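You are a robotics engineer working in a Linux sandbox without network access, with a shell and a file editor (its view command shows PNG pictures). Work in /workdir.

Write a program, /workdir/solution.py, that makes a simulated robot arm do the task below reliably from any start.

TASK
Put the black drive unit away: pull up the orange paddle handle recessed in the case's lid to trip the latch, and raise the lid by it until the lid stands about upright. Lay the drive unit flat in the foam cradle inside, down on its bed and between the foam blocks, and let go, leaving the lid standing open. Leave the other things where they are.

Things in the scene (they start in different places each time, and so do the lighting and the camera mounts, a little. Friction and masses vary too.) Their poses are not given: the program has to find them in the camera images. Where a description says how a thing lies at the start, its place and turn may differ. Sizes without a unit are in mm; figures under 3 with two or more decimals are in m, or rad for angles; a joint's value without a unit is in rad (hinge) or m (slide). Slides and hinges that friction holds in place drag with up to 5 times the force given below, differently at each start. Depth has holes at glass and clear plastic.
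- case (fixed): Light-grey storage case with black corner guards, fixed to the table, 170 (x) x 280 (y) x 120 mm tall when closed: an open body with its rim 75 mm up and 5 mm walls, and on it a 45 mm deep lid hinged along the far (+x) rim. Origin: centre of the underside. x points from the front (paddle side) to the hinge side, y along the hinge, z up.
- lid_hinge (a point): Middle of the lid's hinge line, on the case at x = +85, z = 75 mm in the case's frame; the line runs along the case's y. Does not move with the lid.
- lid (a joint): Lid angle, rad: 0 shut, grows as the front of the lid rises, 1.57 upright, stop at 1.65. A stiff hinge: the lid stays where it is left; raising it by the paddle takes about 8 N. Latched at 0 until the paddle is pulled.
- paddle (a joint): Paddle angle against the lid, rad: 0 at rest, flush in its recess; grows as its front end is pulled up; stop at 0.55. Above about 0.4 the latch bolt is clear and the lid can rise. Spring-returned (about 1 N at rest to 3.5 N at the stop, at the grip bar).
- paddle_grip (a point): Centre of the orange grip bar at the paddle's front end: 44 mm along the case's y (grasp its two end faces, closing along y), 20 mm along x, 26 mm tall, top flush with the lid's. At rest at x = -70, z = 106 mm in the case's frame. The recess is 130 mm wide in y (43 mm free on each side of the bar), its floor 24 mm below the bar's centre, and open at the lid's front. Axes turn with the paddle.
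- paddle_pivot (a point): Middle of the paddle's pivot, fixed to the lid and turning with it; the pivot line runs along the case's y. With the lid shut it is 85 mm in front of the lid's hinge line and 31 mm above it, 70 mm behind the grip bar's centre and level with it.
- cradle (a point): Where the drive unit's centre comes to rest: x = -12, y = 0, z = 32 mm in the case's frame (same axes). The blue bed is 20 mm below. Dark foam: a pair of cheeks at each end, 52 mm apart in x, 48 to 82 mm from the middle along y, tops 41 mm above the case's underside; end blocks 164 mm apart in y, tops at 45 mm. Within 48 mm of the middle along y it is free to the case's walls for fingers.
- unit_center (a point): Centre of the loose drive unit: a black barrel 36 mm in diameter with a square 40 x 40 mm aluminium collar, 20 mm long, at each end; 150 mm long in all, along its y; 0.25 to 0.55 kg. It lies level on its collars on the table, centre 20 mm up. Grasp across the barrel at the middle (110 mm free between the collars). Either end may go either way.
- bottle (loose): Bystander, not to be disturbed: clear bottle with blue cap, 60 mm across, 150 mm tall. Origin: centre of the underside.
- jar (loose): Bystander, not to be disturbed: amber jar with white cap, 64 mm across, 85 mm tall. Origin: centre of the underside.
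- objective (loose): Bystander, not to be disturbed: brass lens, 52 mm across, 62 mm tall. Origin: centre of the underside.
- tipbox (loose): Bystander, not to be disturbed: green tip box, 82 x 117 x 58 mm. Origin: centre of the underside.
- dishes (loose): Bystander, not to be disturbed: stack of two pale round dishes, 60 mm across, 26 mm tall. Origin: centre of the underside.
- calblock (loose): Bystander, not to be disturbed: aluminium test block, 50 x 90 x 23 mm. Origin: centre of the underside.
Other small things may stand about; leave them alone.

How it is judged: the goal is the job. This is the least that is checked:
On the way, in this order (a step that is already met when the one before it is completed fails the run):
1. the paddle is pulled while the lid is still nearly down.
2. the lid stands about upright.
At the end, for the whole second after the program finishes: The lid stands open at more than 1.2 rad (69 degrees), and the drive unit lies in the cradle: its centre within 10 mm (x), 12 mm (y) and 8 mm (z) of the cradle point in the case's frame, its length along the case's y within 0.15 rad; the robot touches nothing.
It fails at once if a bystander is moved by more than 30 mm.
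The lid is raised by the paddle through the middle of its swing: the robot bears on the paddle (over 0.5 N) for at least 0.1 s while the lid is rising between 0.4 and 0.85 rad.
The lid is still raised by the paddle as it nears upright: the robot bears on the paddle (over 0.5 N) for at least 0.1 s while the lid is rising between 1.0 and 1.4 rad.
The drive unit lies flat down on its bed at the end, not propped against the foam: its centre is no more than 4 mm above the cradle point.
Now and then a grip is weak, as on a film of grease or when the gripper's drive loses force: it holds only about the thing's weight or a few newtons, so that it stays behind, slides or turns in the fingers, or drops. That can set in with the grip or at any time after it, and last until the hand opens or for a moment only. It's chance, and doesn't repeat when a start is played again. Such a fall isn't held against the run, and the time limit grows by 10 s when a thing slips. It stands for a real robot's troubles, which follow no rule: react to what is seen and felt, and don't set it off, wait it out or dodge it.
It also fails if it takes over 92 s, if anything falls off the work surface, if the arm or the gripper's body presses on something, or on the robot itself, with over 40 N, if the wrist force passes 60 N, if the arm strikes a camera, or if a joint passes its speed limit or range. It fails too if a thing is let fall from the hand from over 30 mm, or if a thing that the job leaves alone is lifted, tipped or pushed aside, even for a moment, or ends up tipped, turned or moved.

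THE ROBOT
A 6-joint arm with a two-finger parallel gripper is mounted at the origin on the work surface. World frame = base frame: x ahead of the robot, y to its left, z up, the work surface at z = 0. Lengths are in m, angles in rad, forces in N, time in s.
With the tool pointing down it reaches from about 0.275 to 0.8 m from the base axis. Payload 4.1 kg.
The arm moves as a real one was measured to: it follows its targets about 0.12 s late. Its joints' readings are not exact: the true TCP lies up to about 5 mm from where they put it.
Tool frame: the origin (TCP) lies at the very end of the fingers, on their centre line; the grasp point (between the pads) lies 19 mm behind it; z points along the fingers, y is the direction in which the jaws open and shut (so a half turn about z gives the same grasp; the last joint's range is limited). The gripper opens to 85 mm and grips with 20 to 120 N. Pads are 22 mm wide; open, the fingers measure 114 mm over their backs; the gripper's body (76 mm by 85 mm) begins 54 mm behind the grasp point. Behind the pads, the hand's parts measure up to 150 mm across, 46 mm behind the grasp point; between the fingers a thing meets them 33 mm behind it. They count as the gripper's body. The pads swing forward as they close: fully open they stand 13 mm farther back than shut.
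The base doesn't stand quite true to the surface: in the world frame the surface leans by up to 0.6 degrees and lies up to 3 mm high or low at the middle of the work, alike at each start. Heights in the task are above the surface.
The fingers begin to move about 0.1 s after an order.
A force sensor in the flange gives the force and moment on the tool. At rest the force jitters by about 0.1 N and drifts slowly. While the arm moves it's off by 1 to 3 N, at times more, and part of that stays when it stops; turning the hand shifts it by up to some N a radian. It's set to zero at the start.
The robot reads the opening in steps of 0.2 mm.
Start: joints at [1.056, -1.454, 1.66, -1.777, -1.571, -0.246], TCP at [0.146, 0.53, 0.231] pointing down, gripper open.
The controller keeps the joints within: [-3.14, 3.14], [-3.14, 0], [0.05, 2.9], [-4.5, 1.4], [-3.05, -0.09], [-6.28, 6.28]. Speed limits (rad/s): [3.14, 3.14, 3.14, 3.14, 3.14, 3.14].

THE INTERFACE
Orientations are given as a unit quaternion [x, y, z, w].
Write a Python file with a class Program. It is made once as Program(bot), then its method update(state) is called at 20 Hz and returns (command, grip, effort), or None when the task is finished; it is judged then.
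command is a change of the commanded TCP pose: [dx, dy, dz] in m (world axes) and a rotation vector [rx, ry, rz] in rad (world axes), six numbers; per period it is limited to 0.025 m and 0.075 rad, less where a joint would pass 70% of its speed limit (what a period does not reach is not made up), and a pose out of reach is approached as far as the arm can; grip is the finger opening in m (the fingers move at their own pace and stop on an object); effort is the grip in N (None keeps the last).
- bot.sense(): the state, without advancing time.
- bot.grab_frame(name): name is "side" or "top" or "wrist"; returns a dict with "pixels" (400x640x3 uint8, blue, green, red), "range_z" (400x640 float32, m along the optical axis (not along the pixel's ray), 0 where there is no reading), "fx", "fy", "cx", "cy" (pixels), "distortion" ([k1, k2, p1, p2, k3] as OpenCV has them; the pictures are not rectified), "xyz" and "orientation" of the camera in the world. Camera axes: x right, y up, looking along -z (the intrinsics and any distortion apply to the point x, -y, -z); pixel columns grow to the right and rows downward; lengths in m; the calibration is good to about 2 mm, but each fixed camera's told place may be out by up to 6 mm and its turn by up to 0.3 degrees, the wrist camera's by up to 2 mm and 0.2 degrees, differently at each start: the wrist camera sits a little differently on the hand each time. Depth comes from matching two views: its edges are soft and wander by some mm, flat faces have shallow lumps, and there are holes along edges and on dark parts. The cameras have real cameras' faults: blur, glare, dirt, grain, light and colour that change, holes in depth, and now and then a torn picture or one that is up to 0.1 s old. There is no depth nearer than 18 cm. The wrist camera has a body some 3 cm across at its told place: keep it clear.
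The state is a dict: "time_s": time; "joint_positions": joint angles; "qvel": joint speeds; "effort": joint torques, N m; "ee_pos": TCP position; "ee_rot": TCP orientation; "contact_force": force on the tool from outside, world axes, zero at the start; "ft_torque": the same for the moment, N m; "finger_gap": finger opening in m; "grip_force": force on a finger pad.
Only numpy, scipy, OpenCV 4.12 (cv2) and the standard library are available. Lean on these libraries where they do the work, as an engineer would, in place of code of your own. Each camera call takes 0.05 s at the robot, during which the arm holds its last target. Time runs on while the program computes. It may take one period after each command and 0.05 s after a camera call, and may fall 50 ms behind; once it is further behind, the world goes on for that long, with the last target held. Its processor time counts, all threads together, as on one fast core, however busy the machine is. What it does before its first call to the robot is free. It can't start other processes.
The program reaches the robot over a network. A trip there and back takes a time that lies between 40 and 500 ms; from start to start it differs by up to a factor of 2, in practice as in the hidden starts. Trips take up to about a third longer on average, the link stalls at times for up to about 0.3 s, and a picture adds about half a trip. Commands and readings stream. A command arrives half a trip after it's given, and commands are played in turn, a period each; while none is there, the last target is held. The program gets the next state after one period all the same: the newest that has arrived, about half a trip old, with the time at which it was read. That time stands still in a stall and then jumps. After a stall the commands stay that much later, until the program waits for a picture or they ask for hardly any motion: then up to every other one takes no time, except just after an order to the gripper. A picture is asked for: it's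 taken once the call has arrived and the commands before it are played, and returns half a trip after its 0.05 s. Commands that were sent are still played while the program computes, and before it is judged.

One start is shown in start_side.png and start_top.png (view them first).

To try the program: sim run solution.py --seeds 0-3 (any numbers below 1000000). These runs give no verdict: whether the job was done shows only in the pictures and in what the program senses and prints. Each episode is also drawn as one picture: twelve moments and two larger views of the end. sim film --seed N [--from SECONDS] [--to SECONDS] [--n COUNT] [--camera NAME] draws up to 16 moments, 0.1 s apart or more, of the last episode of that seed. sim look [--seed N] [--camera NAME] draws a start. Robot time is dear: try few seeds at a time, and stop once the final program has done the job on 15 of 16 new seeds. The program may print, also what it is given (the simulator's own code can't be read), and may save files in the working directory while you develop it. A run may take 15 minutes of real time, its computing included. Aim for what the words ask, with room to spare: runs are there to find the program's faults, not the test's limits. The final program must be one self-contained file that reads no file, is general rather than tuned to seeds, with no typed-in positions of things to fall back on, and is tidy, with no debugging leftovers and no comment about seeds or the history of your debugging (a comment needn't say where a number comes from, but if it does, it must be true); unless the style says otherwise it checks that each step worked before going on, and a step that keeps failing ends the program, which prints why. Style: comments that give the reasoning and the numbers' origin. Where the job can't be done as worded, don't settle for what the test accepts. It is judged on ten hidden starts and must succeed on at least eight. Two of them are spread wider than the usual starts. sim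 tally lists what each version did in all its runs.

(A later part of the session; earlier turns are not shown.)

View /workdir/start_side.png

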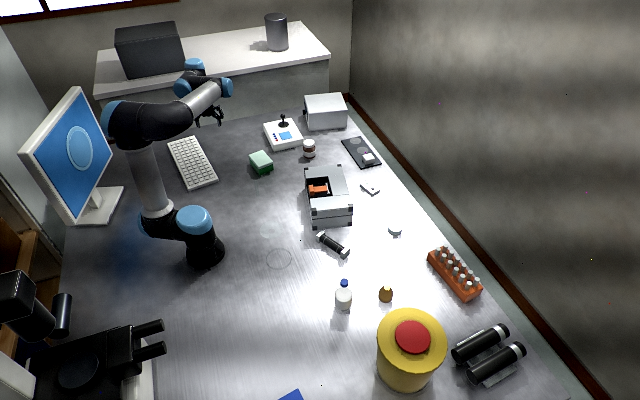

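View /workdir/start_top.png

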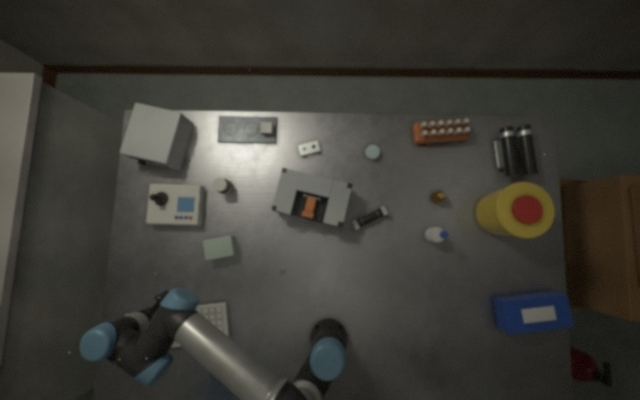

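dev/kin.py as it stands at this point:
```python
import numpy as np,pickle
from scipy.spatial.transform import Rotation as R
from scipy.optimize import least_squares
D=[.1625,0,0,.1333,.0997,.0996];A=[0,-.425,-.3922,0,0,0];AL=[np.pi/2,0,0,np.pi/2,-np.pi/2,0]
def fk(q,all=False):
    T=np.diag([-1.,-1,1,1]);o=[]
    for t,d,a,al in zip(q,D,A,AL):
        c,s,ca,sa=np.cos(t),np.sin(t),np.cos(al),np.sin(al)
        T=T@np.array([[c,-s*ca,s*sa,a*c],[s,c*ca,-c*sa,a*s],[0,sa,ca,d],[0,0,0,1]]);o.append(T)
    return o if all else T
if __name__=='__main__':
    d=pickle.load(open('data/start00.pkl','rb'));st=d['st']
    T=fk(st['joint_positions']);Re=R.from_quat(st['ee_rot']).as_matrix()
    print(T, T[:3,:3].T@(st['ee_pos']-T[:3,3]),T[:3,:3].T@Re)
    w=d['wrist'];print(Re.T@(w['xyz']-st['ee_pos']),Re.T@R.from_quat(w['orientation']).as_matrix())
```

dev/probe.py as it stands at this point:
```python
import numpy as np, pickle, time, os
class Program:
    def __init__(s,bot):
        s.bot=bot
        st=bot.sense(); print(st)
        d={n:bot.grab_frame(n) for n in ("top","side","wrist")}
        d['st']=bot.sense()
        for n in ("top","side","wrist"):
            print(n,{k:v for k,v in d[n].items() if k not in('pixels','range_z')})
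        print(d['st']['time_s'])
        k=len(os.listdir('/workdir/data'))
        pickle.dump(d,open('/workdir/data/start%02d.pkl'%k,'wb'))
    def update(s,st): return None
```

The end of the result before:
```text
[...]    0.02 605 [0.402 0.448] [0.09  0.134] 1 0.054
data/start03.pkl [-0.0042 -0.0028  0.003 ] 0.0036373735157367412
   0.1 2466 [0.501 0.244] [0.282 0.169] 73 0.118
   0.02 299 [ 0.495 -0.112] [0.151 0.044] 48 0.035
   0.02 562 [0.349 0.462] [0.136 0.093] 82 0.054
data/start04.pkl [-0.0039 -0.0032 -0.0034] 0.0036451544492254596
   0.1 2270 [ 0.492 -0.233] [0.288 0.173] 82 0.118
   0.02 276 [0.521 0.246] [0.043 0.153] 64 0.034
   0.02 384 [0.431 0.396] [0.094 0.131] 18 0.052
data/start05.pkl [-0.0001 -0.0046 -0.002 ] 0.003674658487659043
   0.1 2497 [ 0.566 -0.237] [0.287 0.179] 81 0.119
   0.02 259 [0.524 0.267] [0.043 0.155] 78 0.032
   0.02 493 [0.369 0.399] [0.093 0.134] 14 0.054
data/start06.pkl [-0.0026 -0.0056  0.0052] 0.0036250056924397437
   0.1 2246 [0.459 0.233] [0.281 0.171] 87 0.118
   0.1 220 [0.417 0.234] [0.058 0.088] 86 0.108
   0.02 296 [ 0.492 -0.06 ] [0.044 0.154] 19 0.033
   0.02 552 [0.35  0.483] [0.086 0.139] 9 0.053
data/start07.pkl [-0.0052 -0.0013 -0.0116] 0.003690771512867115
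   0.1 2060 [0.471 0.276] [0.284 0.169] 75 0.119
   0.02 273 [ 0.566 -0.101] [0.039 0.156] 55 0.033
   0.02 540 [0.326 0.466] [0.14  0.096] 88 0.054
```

```bash
cd /workdir; cat > dev/reach.py <<'E'
from kin import *
TOOL=np.eye(4);TOOL[:3,:3]=[[0,1,0],[-1,0,0],[0,0,1]];TOOL[2,3]=.1733
def ik(p,Rm):
    q0=np.array([np.arctan2(p[1],p[0])-.25,-1.4,1.7,-1.8,-1.57,0])
    def f(q):
        T=fk(q)@TOOL;return np.r_[T[:3,3]-p,.3*R.from_matrix(T[:3,:3]@Rm.T).as_rotvec()]
    r=least_squares(f,q0,bounds=([-3.14,-3.14,.05,-4.5,-3.05,-6.28],[3.14,0,2.9,1.4,-.09,6.28]));return r.x,np.linalg.norm(r.fun)
for c,yaw in(((.44,.1),0),((.46,.23),-.3),((.585,-.16),.26),((.57,-.24),-.15),((.62,.3),0)):
  print(c,yaw)
  for g,ps in(((-.07,.106),(-60,-45,-30)),((.1525,.22),(-30,-15,0,15,30,45))):
    for a in ps:
        Rc=R.from_euler('z',yaw);Rm=(Rc*R.from_euler('y',a,degrees=True)).as_matrix()@np.diag([1,-1,-1])
        p=np.r_[c,0]+Rc.apply([g[0],0,g[1]])+Rm[:,2]*.015
        q,e=ik(p,Rm);print('  ',g,a,q.round(2),round(e,4))
E
cd dev; python3 reach.py
```

```text
(0.44, 0.1) 0
   (-0.07, 0.106) -60 [-0.08 -1.01  2.9  -4.5  -1.54 -0.04] 0.0221
   (-0.07, 0.106) -45 [-0.19 -1.68  2.88 -3.56 -1.44 -0.13] 0.0
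   (-0.07, 0.106) -30 [-0.14 -1.88  2.7  -2.91 -1.5  -0.12] 0.0
   (0.1525, 0.22) -30 [-0.07 -1.51  2.02 -2.61 -1.53 -0.06] 0.0
   (0.1525, 0.22) -15 [-0.06 -1.44  1.81 -2.2  -1.55 -0.06] 0.0
   (0.1525, 0.22) 0 [-0.06 -1.32  1.57 -1.82 -1.57 -0.06] 0.0
   (0.1525, 0.22) 15 [-0.05 -1.16  1.31 -1.46 -1.58 -0.05] 0.0
   (0.1525, 0.22) 30 [-0.05 -0.98  1.03 -1.1  -1.59 -0.04] 0.0
   (0.1525, 0.22) 45 [-0.04 -0.76  0.72 -0.74 -1.6  -0.03] 0.0
(0.46, 0.23) -0.3
   (-0.07, 0.106) -60 [ 0.68 -1.14  2.48 -3.68 -2.37  0.64] 0.0
   (-0.07, 0.106) -45 [ 0.58 -1.38  2.46 -3.21 -2.15  0.71] 0.0
   (-0.07, 0.106) -30 [ 0.48 -1.52  2.37 -2.82 -1.93  0.7 ] 0.0
   (0.1525, 0.22) -30 [ 0.18 -1.38  1.87 -2.53 -1.8   0.42] 0.0
   (0.1525, 0.22) -15 [ 0.13 -1.34  1.68 -2.15 -1.68  0.42] 0.0
   (0.1525, 0.22) 0 [ 0.08 -1.24  1.47 -1.79 -1.57  0.38] 0.0
   (0.1525, 0.22) 15 [ 0.05 -1.11  1.23 -1.45 -1.48  0.34] 0.0
   (0.1525, 0.22) 30 [ 0.02 -0.94  0.97 -1.1  -1.41  0.28] 0.0
   (0.1525, 0.22) 45 [-0.   -0.73  0.67 -0.75 -1.36  0.21] 0.0
(0.585, -0.16) 0.26
   (-0.07, 0.106) -60 [-1.02 -1.22  2.47 -3.28 -0.59 -1.03] 0.0
   (-0.07, 0.106) -45 [-0.92 -1.39  2.38 -2.93 -0.86 -1.04] 0.0
   (-0.07, 0.106) -30 [-0.8  -1.44  2.24 -2.65 -1.12 -0.99] 0.0
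   (0.1525, 0.22) -30 [-0.46 -1.19  1.58 -2.38 -1.23 -0.65] 0.0
   (0.1525, 0.22) -15 [-0.4  -1.11  1.35 -2.02 -1.41 -0.64] 0.0
   (0.1525, 0.22) 0 [-0.34 -0.97  1.06 -1.66 -1.57 -0.6 ] 0.0
   (0.1525, 0.22) 15 [-0.3  -0.77  0.69 -1.27 -1.71 -0.54] 0.0
   (0.1525, 0.22) 30 [-0.26 -0.43  0.05 -0.74 -1.82 -0.46] 0.0088
   (0.1525, 0.22) 45 [-0.23 -0.4   0.05 -0.61 -1.93 -0.4 ] 0.0507
(0.57, -0.24) -0.15
   (-0.07, 0.106) -60 [-1.01 -1.13  2.53 -3.82 -0.85 -0.53] 0.0
   (-0.07, 0.106) -45 [-0.92 -1.35  2.44 -3.28 -1.05 -0.6 ] 0.0
   (-0.07, 0.106) -30 [-0.83 -1.43  2.29 -2.84 -1.25 -0.61] 0.0
   (0.1525, 0.22) -30 [-0.6  -1.14  1.54 -2.45 -1.35 -0.4 ] 0.0
   (0.1525, 0.22) -15 [-0.56 -1.05  1.28 -2.03 -1.47 -0.4 ] 0.0
   (0.1525, 0.22) 0 [-0.52 -0.9   0.95 -1.62 -1.57 -0.37] 0.0
   (0.1525, 0.22) 15 [-0.49 -0.64  0.44 -1.13 -1.66 -0.33] 0.0
   (0.1525, 0.22) 30 [-0.48 -0.43  0.05 -0.77 -1.73 -0.3 ] 0.0339
   (0.1525, 0.22) 45 [-0.46 -0.4   0.05 -0.63 -1.8  -0.26] 0.0804
(0.62, 0.3) 0
   (-0.07, 0.106) -60 [ 0.44 -0.99  2.21 -3.79 -1.95  0.23] 0.0
   (-0.07, 0.106) -45 [ 0.4  -1.16  2.16 -3.32 -1.85  0.29] 0.0
   (-0.07, 0.106) -30 [ 0.36 -1.24  2.04 -2.87 -1.75  0.31] 0.0
   (0.1525, 0.22) -30 [ 0.25 -0.98  1.29 -2.39 -1.69  0.22] 0.0
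   (0.1525, 0.22) -15 [ 0.23 -0.88  1.01 -1.95 -1.63  0.22] 0.0
   (0.1525, 0.22) 0 [ 0.21 -0.69  0.57 -1.45 -1.57  0.21] 0.0
   (0.1525, 0.22) 15 [ 0.19 -0.43  0.05 -0.99 -1.51  0.18] 0.0255
   (0.1525, 0.22) 30 [ 0.16 -0.42  0.05 -0.85 -1.45  0.16] 0.0735
   (0.1525, 0.22) 45 [ 0.14 -0.4   0.05 -0.7  -1.4   0.13] 0.1201
```

```bash
cd /workdir; cat > dev/probe2.py <<'E'
import numpy as np, pickle, os, cv2
from scipy.spatial.transform import Rotation as R
DOWN=R.from_euler('x',np.pi)
def coarse(t):
    z=t['range_z'];u,v=np.meshgrid(np.arange(640),np.arange(400))
    P=np.stack([(u-t['cx'])/t['fx']*z,-(v-t['cy'])/t['fy']*z,-z],-1)@R.from_quat(t['orientation']).as_matrix().T+t['xyz']
    roi=(z>0)&(P[...,0]>.2)&(P[...,0]<.8)&(abs(P[...,1])<.55)
    m=roi&(abs(P[...,2])<.03)
    for i in range(3):
        c=np.linalg.lstsq(np.c_[P[m][:,:2],np.ones(m.sum())],P[m][:,2],rcond=None)[0]
        h=P[...,2]-P[...,:2]@c[:2]-c[2]; m=roi&(abs(h)<.008)
    out=[]
    for lo,hi,dims in((.1,.14,(.17,.28)),(.02,.06,(.04,.15))):
        n,l=cv2.connectedComponents((roi&(h>lo)&(h<hi)).astype(np.uint8));b=[]
        for i in range(1,n):
            if (l==i).sum()>150:
                cc,s,a=cv2.minAreaRect(P[l==i][:,:2].astype(np.float32))
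                if s[0]>s[1]: s=s[::-1];a+=90
                b.append((np.abs(np.subtract(s,dims)).sum(),cc,np.radians((a+90)%180-90)))
        out.append(min(b)[1:])
    return out
class Program:
    def __init__(s,bot):
        s.bot=bot;st=bot.sense();s.p=st['ee_pos'].copy();s.r=R.from_quat(st['ee_rot']);s.g=s.run();s.log=[];s.fr={}
    def update(s,st):
        s.st=st;s.log.append((st,s.p.copy()));return next(s.g,None)
    def move(s,p,r):
        p0,r0=s.p,s.r;w=(r*r0.inv()).as_rotvec()
        n=int(max(np.linalg.norm(p-p0)/.3,np.linalg.norm(w)/1.,.3)*1.5*20)
        for i in range(1,n+1):
            t=i/n;t=t*t*(3-2*t);pp=p0+(p-p0)*t;rr=R.from_rotvec(w*t)*r0
            c=np.r_[pp-s.p,(rr*s.r.inv()).as_rotvec()];s.p,s.r=pp,rr
            yield c,.085,40
        for i in range(12): yield np.zeros(6),.085,40
        print(s.st['time_s'],(s.st['ee_pos']-s.p)*1e3,s.st['contact_force'])
    def run(s):
        s.fr['top']=s.bot.grab_frame('top')
        (c,y),(u,uy)=coarse(s.fr['top']);s.fr['coarse']=(c,y,u,uy)
        Rc=R.from_euler('z',y);c=np.r_[c,0]
        yield from s.move(c+Rc.apply([-.02,0,.30]),Rc*DOWN)
        s.fr['A']=s.bot.grab_frame('wrist');s.fr['A2']=s.bot.grab_frame('wrist')
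        r=Rc*R.from_euler('y',-.55)*DOWN
        yield from s.move(c+Rc.apply([-.07,0,.106])-r.apply([0,0,.07]),r)
        s.fr['B']=s.bot.grab_frame('wrist')
        yield from s.move(c+Rc.apply([-.1,0,.25]),Rc*DOWN)
        Ru=R.from_euler('z',uy)
        yield from s.move(np.r_[u,.25],Ru*DOWN)
        yield from s.move(np.r_[u,.16]+Ru.apply([-.02,0,0]),Ru*DOWN)
        s.fr['C']=s.bot.grab_frame('wrist')
        k=len([f for f in os.listdir('/workdir/data') if f.startswith('view')])
        pickle.dump((s.fr,s.log),open('/workdir/data/view%02d.pkl'%k,'wb'))
E
sim run dev/probe2.py --seeds 0-3
cat > dev/v2.py <<'E'
import pickle,cv2,numpy as np,glob
from scipy.spatial.transform import Rotation as R
rows=[];dr=[]
for f in sorted(glob.glob('data/view*.pkl')):
    d,_=pickle.load(open(f,'rb'));rows.append(np.hstack([d[k]['pixels'] for k in 'ABC']));r=[]
    for k in 'ABC':
        t=d[k];z=t['range_z'];u,v=np.meshgrid(np.arange(640),np.arange(400))
        P=np.stack([(u-t['cx'])/t['fx']*z,-(v-t['cy'])/t['fy']*z,-z],-1)@R.from_quat(t['orientation']).as_matrix().T+t['xyz']
        lo,hi=(-.01,.05) if k=='C' else (.07,.13)
        h=cv2.applyColorMap(np.clip((P[...,2]-lo)/(hi-lo)*255,0,255).astype(np.uint8),cv2.COLORMAP_TURBO);h[z==0]=0;r.append(h)
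    dr.append(np.hstack(r))
cv2.imwrite('pics/a.png',np.vstack(rows));cv2.imwrite('pics/b.png',np.vstack(dr))
E
python3 dev/v2.py
```

View /workdir/pics/a.png

View /workdir/pics/b.png

```text
seed 0: ran (12.44 s)
  peaks (forces smoothed over 0.04 s; joint_speed as a share of its limit): {'wrist_N': 1.92, 'joint_speed': 0.54}
  printed:
    3.175 [-0.01052573  0.01001115 -0.00415671] [ 4.39959792 -5.58878177 -0.82469882]
    5.2833 [-0.01167787  0.02230377  0.00024081] [ 3.32543623 -6.48072043  3.06515382]
    7.0667 [ 0.03694322  0.00415214 -0.00636084] [ 3.20088109 -5.72307414 -0.78252255]
    9.6 [-0.00471737  0.0092473   0.0021375 ] [ 3.07585937 -7.94239398 -0.69198184]
    10.65 [-0.0014465   0.00433265  0.03700845] [ 3.02289382 -7.68999714  0.10355964]
seed 1: ran (13.79 s)
  peaks (forces smoothed over 0.04 s; joint_speed as a share of its limit): {'wrist_N': 1.93, 'joint_speed': 0.49}
  printed:
    4.825 [-0.00113151  0.00247785 -0.0091564 ] [-3.48081898  0.05351517 -0.5269844 ]
    6.7583 [-0.0035179  -0.01200715 -0.00327721] [-3.21390554  0.18608361 -1.18502385]
    8.4333 [ 0.01076553  0.00169778 -0.0126051 ] [-3.18851045  0.50479574 -0.20752037]
    11.075 [-0.00206752 -0.00594231 -0.01609758] [ 1.65714235  0.62435139 -0.03105067]
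    12.15 [-0.00169747 -0.00660825 -0.00168232] [1.06019623 0.38437296 0.16856454]
seed 2: ran (12.42 s)
  peaks (forces smoothed over 0.04 s; joint_speed as a share of its limit): {'wrist_N': 1.93, 'joint_speed': 0.59}
  printed:
    3.25 [0.00314493 0.00376883 0.00014493] [-1.49481484 -1.48164804 -0.27559369]
    5.3167 [0.00317683 0.01927144 0.00521719] [-1.47446137 -1.04311785  0.06328463]
    7.1 [ 0.04057881  0.00087451 -0.00438822] [-2.04587251 -0.84892252 -0.15075788]
    9.6167 [-0.00152837  0.00242631 -0.01142241] [-3.07437409  0.37844735  0.29638917]
    10.6917 [-0.00653279  0.00660001  0.02176594] [-2.18097486  0.0583903   0.40147054]
seed 3: ran (13.87 s)
  peaks (forces smoothed over 0.04 s; joint_speed as a share of its limit): {'wrist_N': 1.94, 'joint_speed': 0.5}
  printed:
    4.9083 [ 0.00133818 -0.00176153 -0.00928374] [-0.71500636 -0.66284807 -0.7530497 ]
    6.9167 [ 0.00091563 -0.018523    0.00948515] [ 7.66406373e-04 -1.51821516e+00  5.92359076e-02]
    8.6 [ 0.0341788  -0.00686814 -0.02819191] [-0.05199417 -1.60916295 -1.80059463]
    11.0833 [-0.00087597 -0.0039816  -0.0108431 ] [ 0.26183636 -0.86120478 -0.65373424]
    12.1833 [ 0.0040412  -0.00363925  0.01069566] [ 0.27489141 -0.5795888  -0.7701013 ]
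seed 0 drawn, picture: /workdir/pics/film_12_0.png
seed 1 drawn, picture: /workdir/pics/film_12_1.png
seed 2 drawn, picture: /workdir/pics/film_12_2.png
seed 3 drawn, picture: /workdir/pics/film_12_3.png
4 run
```

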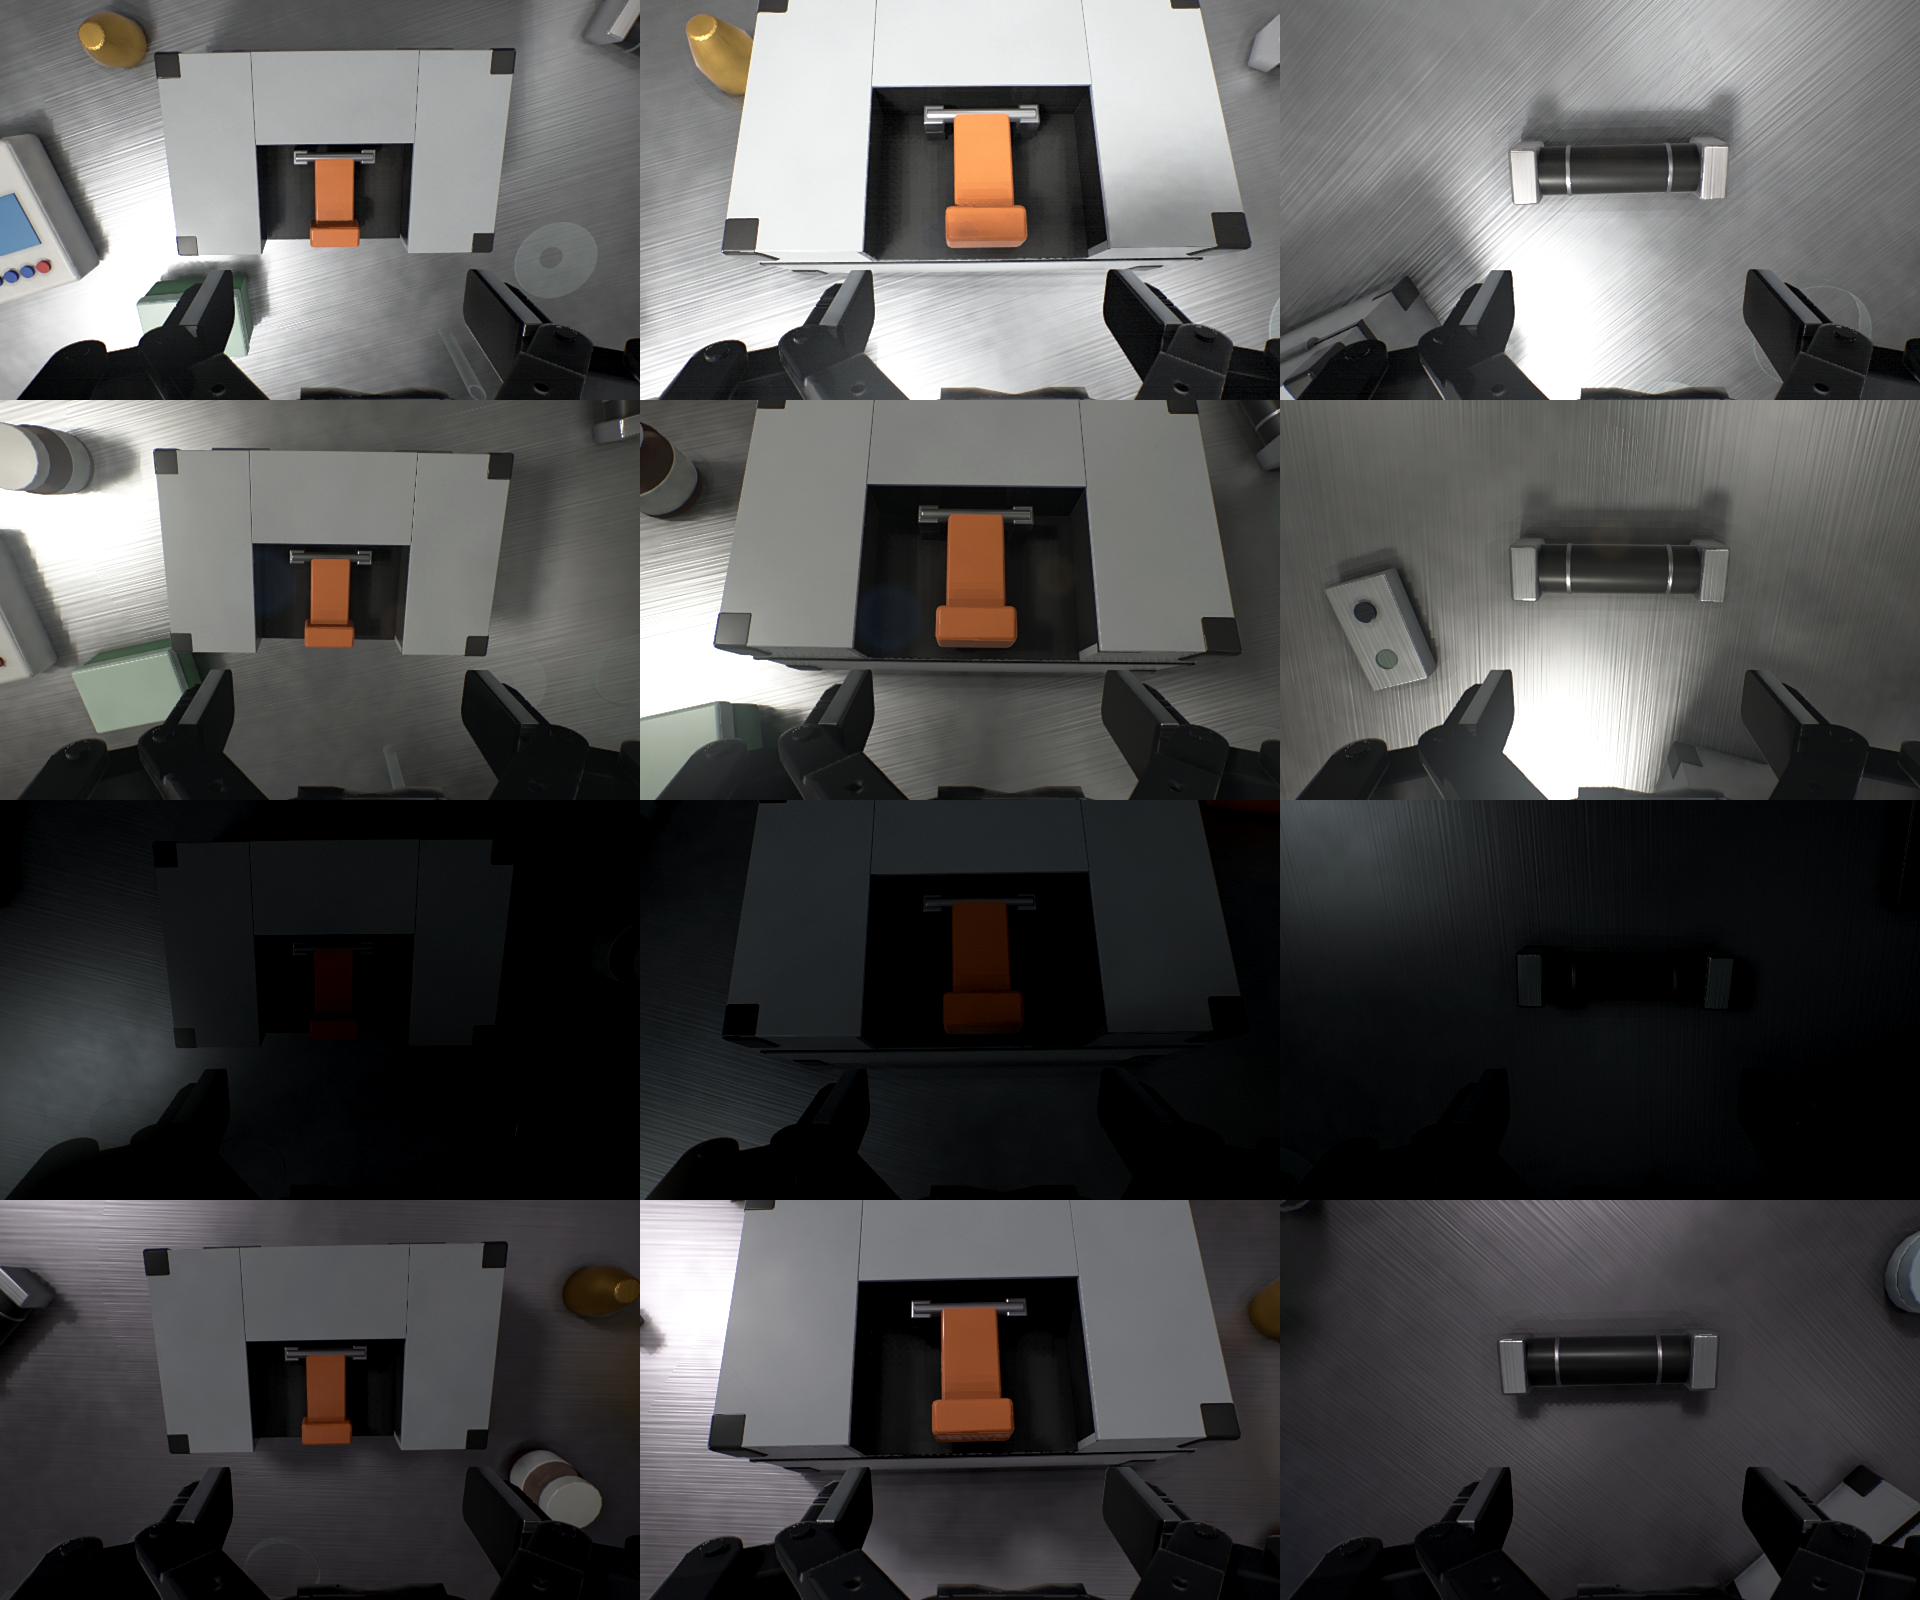

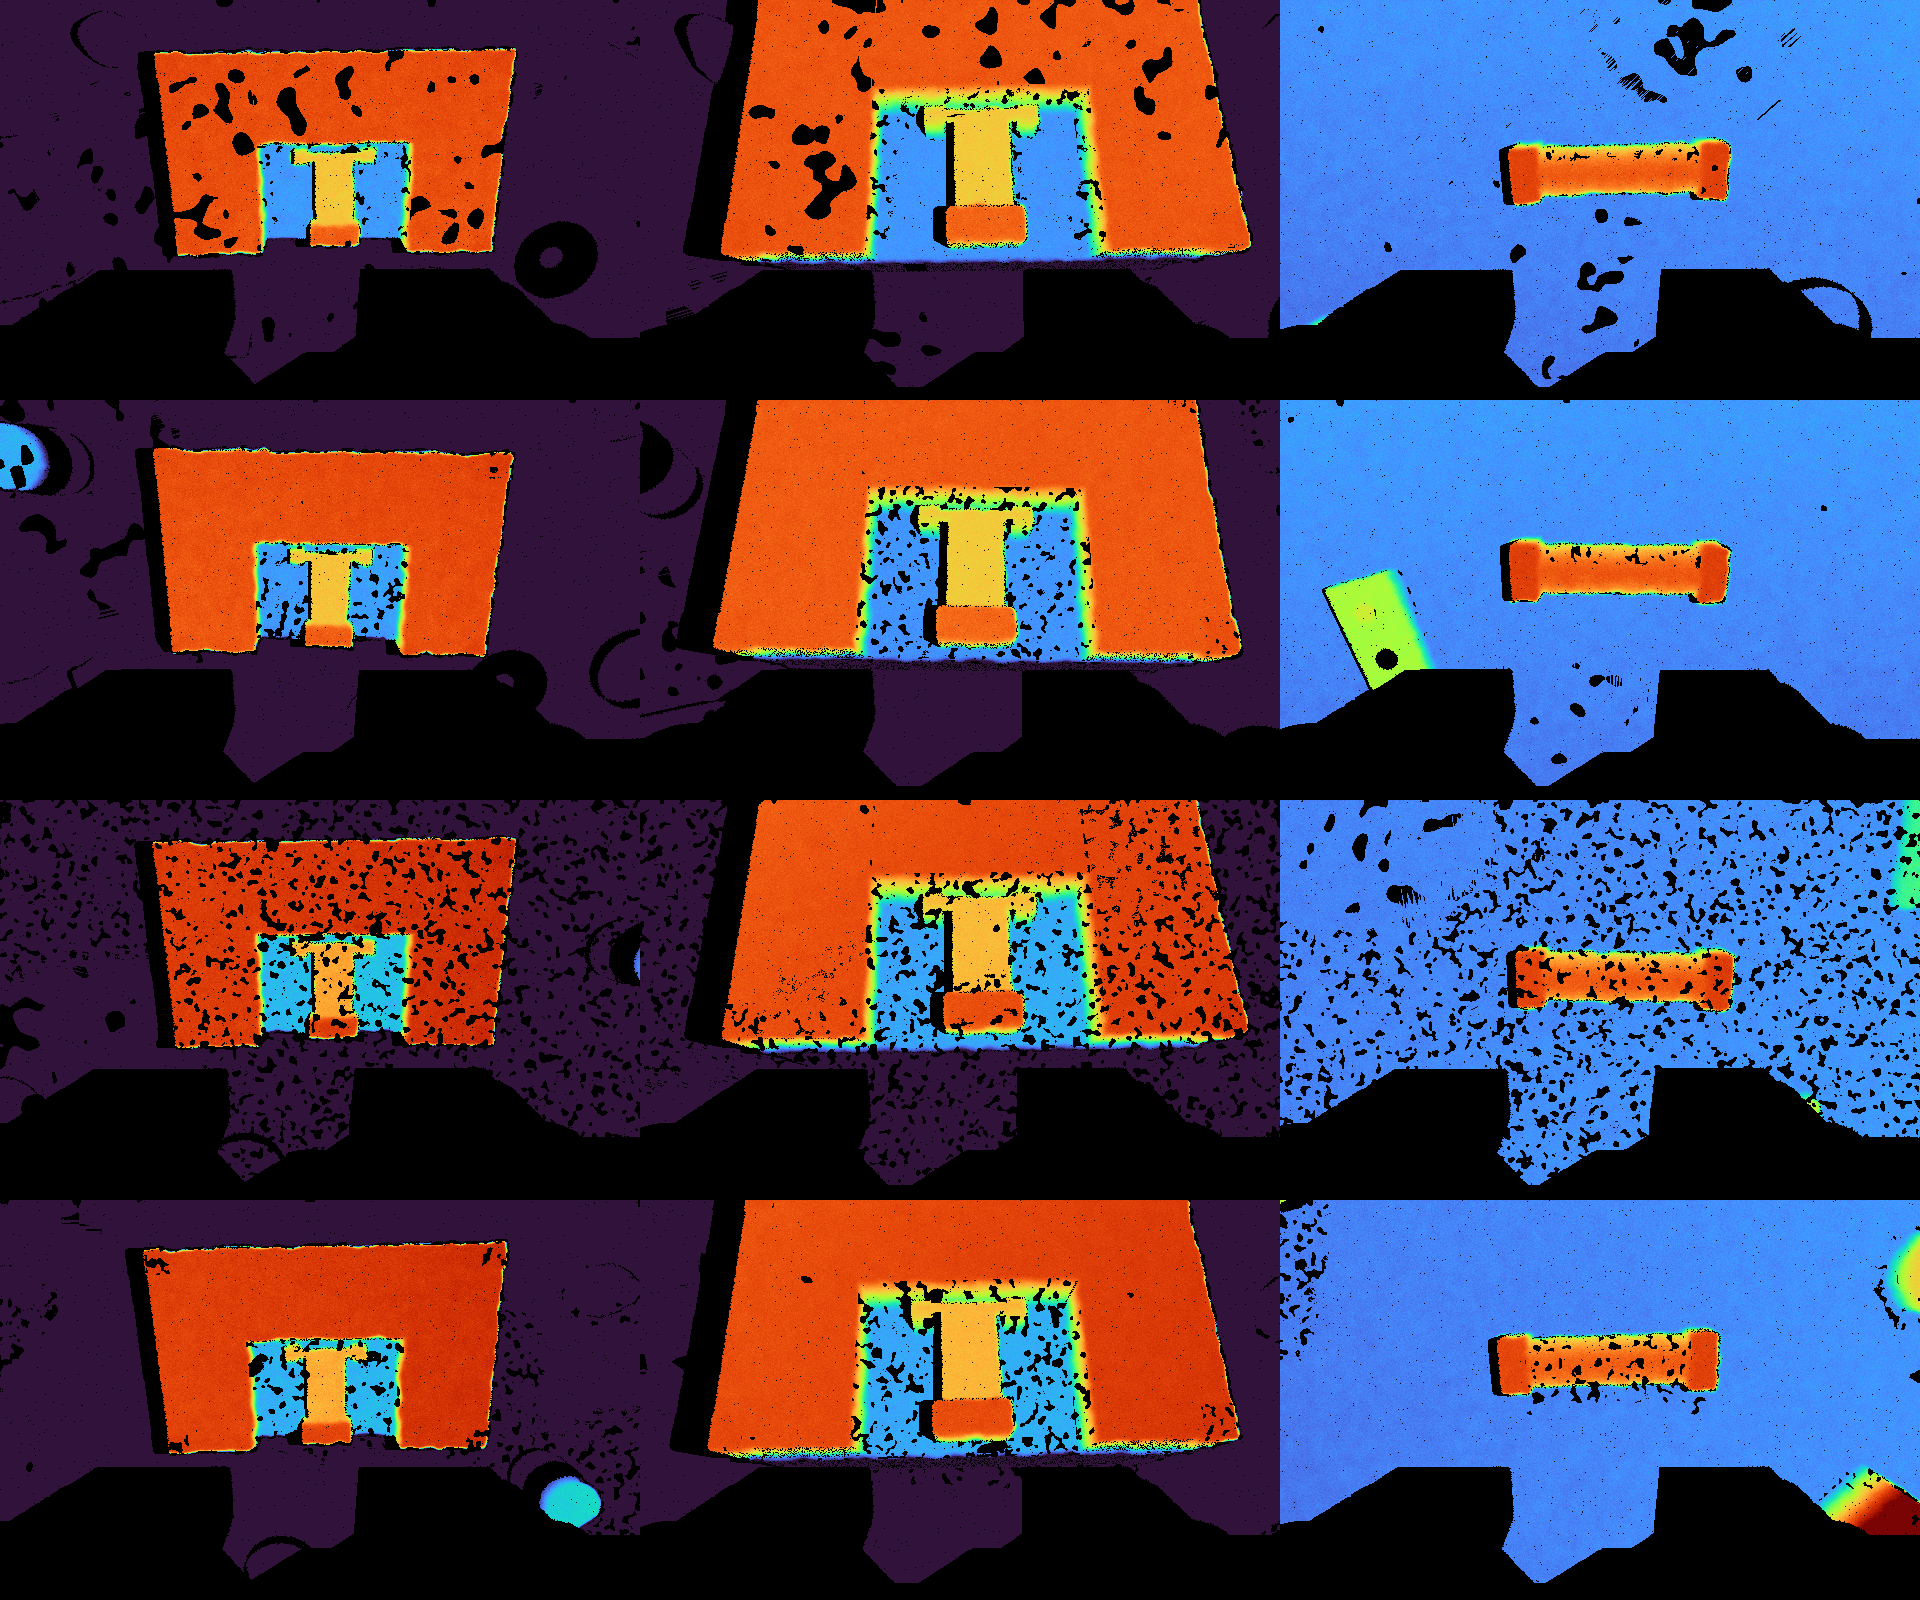

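```bash
cd /workdir; cat > dev/geo.py <<'E'
import cv2
import numpy as np
from scipy.optimize import least_squares
from scipy.spatial.transform import Rotation as R
MM=1e-3
class Pose:
    def __init__(self, pos, rot): self.pos, self.rot = np.array(pos, float), rot
    def world(self, p): return self.rot.apply(p) + self.pos
    def local(self, p): return (p - self.pos) @ self.rot.as_matrix()
def cloud(frame):
    z = frame["range_z"]
    K = np.array([[frame["fx"], 0, frame["cx"]], [0, frame["fy"], frame["cy"]], [0, 0, 1]])
    x, y = cv2.initInverseRectificationMap(K, np.asarray(frame["distortion"]), None, np.eye(3), z.shape[::-1], cv2.CV_32FC1)
    pts = np.dstack([x * z, -y * z, -z]) @ R.from_quat(frame["orientation"]).as_matrix().T + frame["xyz"]
    return pts, z>0
def box(p, lo, hi):
    lo,hi=np.array(lo)*MM,np.array(hi)*MM
    d = np.maximum(lo-p,p-hi)
    return np.linalg.norm(np.maximum(d,0),axis=-1)+np.minimum(d.max(-1),0)
def shut(p):
    d=np.maximum(box(p,(-85,-140,0),(85,140,120)),-box(p,(-200,-65,82),(12,65,200)))
    return np.minimum(d,box(p,(-80,-22,93),(-60,22,119)))
def unit(p):
    p=np.abs(p)
    return np.minimum(np.maximum(np.hypot(p[:,0],p[:,2])-.018,p[:,1]-.06),box(p,(-20,55,-20),(20,75,20)))
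def fit(sdf,pts,pose):
    def mk(x): return Pose(pose.world(x[:3]),pose.rot*R.from_rotvec(x[3:]*10))
    r=least_squares(lambda x:sdf(mk(x).local(pts)),np.zeros(6),loss='cauchy',f_scale=.002,x_scale=.01,max_nfev=30,ftol=1e-5)
    return mk(r.x),r
E
cat > dev/t1.py <<'E'
from geo import *
import pickle,glob,time
ims=[]
for f in sorted(glob.glob('../data/view*.pkl')):
    d,_=pickle.load(open(f,'rb'));c,y,u,uy=d['coarse'];print(f,np.round(c,4),round(y,4),np.round(u,4),round(uy,3));row=[]
    for k in('A','A2','B','C'):
        t=time.time();P,ok=cloud(d[k]);t1=time.time()-t
        if k!='C': pose=Pose([*c,0],R.from_euler('z',y));s=shut;p=P[::3,::3][ok[::3,::3]];p=p[(p[:,2]>.06)&(s(pose.local(p))<.02)]
        else: pose=Pose([*u,.02],R.from_euler('z',uy));s=unit;p=P[::2,::2][ok[::2,::2]];p=p[(p[:,2]>.018)&(s(pose.local(p))<.02)]
        pose,r=fit(s,p,pose)
        L=pose.local(P[ok]);tz=np.median(L[abs(P[ok][:,2])<.008,2])
        print(' ',k,(pose.pos*1e3).round(1),pose.rot.as_euler('xyz').round(4),len(p),r.nfev,np.median(abs(r.fun)).round(5),'table',round(tz*1e3,1),round(t1,3),round(time.time()-t,3))
        if k!='A2':
            im=np.zeros((400,620,3),np.uint8);q=L+(0 if k!='C' else [0,0,.1]);q=q[(abs(q[:,0])<.099)&(abs(q[:,1])<.154)&(q[:,2]>.07)];q=q[np.argsort(q[:,2])]
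            col=cv2.applyColorMap(np.clip((q[:,2]-.07)/.06*255,0,255).astype(np.uint8),cv2.COLORMAP_TURBO)[:,0]
            im[(200-q[:,0]*2000).astype(int),(310-q[:,1]*2000).astype(int)]=col
            for x0,x1,yy in(((-85,85,140),(-85,12,65),(-80,-60,22)) if k!='C' else((-20,20,75),(-18,18,55))): cv2.rectangle(im,(310-2*yy,200-2*x0),(310+2*yy,200-2*x1),(255,255,255),1)
            row.append(im)
    ims.append(np.hstack(row))
cv2.imwrite('../pics/a.png',np.vstack(ims[:3]))
E
cd dev; OMP_NUM_THREADS=1 python3 t1.py
```

View /workdir/pics/a.png

```text
../data/view00.pkl [0.5009 0.2444] -0.2967 [ 0.4949 -0.1115] -0.741
  A [493.6 242.4  -0.6] [ 0.0005 -0.0007 -0.2871] 6413 9 0.00061 table -0.8 0.057 0.18
  A2 [493.9 242.4  -0.6] [ 0.0004 -0.001  -0.2852] 6422 12 0.0006 table -0.8 0.05 0.201
  B [494.5 242.   -1.1] [ 0.0012  0.0008 -0.2846] 12412 5 0.00052 table -0.8 0.048 0.175
  C [ 486.9 -110.2   20.3] [-0.0016 -0.0228 -0.7157] 2671 11 0.00051 table -20.0 0.048 0.088
../data/view01.pkl [0.5069 0.1952] -0.2307 [ 0.6197 -0.1204] -1.512
  A [ 5.002e+02  1.950e+02 -5.000e-01] [-0.0043 -0.0015 -0.2465] 6872 13 0.00061 table -0.4 0.05 0.22
  A2 [499.9 195.1  -0.5] [-0.0042 -0.0014 -0.2424] 6907 11 0.0006 table -0.4 0.045 0.192
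  B [501.4 195.9  -1.3] [-0.0017 -0.0009 -0.243 ] 12947 7 0.00051 table -0.4 0.048 0.215
  C [ 614.9 -114.2   20.6] [ 0.0016 -0.0033 -1.5183] 2667 11 0.00049 table -19.8 0.048 0.091
../data/view02.pkl [ 0.5843 -0.1578] 0.2628 [0.5928 0.2215] 1.532
  A [ 585.6 -161.3    2.3] [-0.0078  0.0039  0.2743] 6093 9 0.00062 table -0.3 0.047 0.146
  A2 [ 585.6 -161.7    2.3] [-0.0076  0.0039  0.2709] 6055 12 0.00062 table -0.3 0.045 0.162
  B [ 5.864e+02 -1.612e+02  3.000e-01] [-0.0096  0.0067  0.2735] 11495 8 0.0005 table -0.2 0.042 0.205
  C [600.3 209.1  20.5] [-0.0041 -0.0027  1.5163] 2358 12 0.00048 table -19.9 0.047 0.091
../data/view03.pkl [ 0.5749 -0.1835] 0.0337 [0.5759 0.1804] 0.742
  A [ 571.8 -180.8    1.8] [-0.0084  0.0017  0.0517] 6984 9 0.0006 table -0.6 0.05 0.167
  A2 [ 571.9 -180.8    1.8] [-0.008  0.002  0.053] 7025 9 0.0006 table -0.6 0.048 0.157
  B [ 572.  -181.     0.8] [-0.0092  0.0041  0.0539] 12626 8 0.0005 table -0.6 0.042 0.21
  C [573.6 182.5  20.1] [-3.400e-03  6.000e-04  7.707e-01] 2532 10 0.00047 table -20.0 0.046 0.092
```

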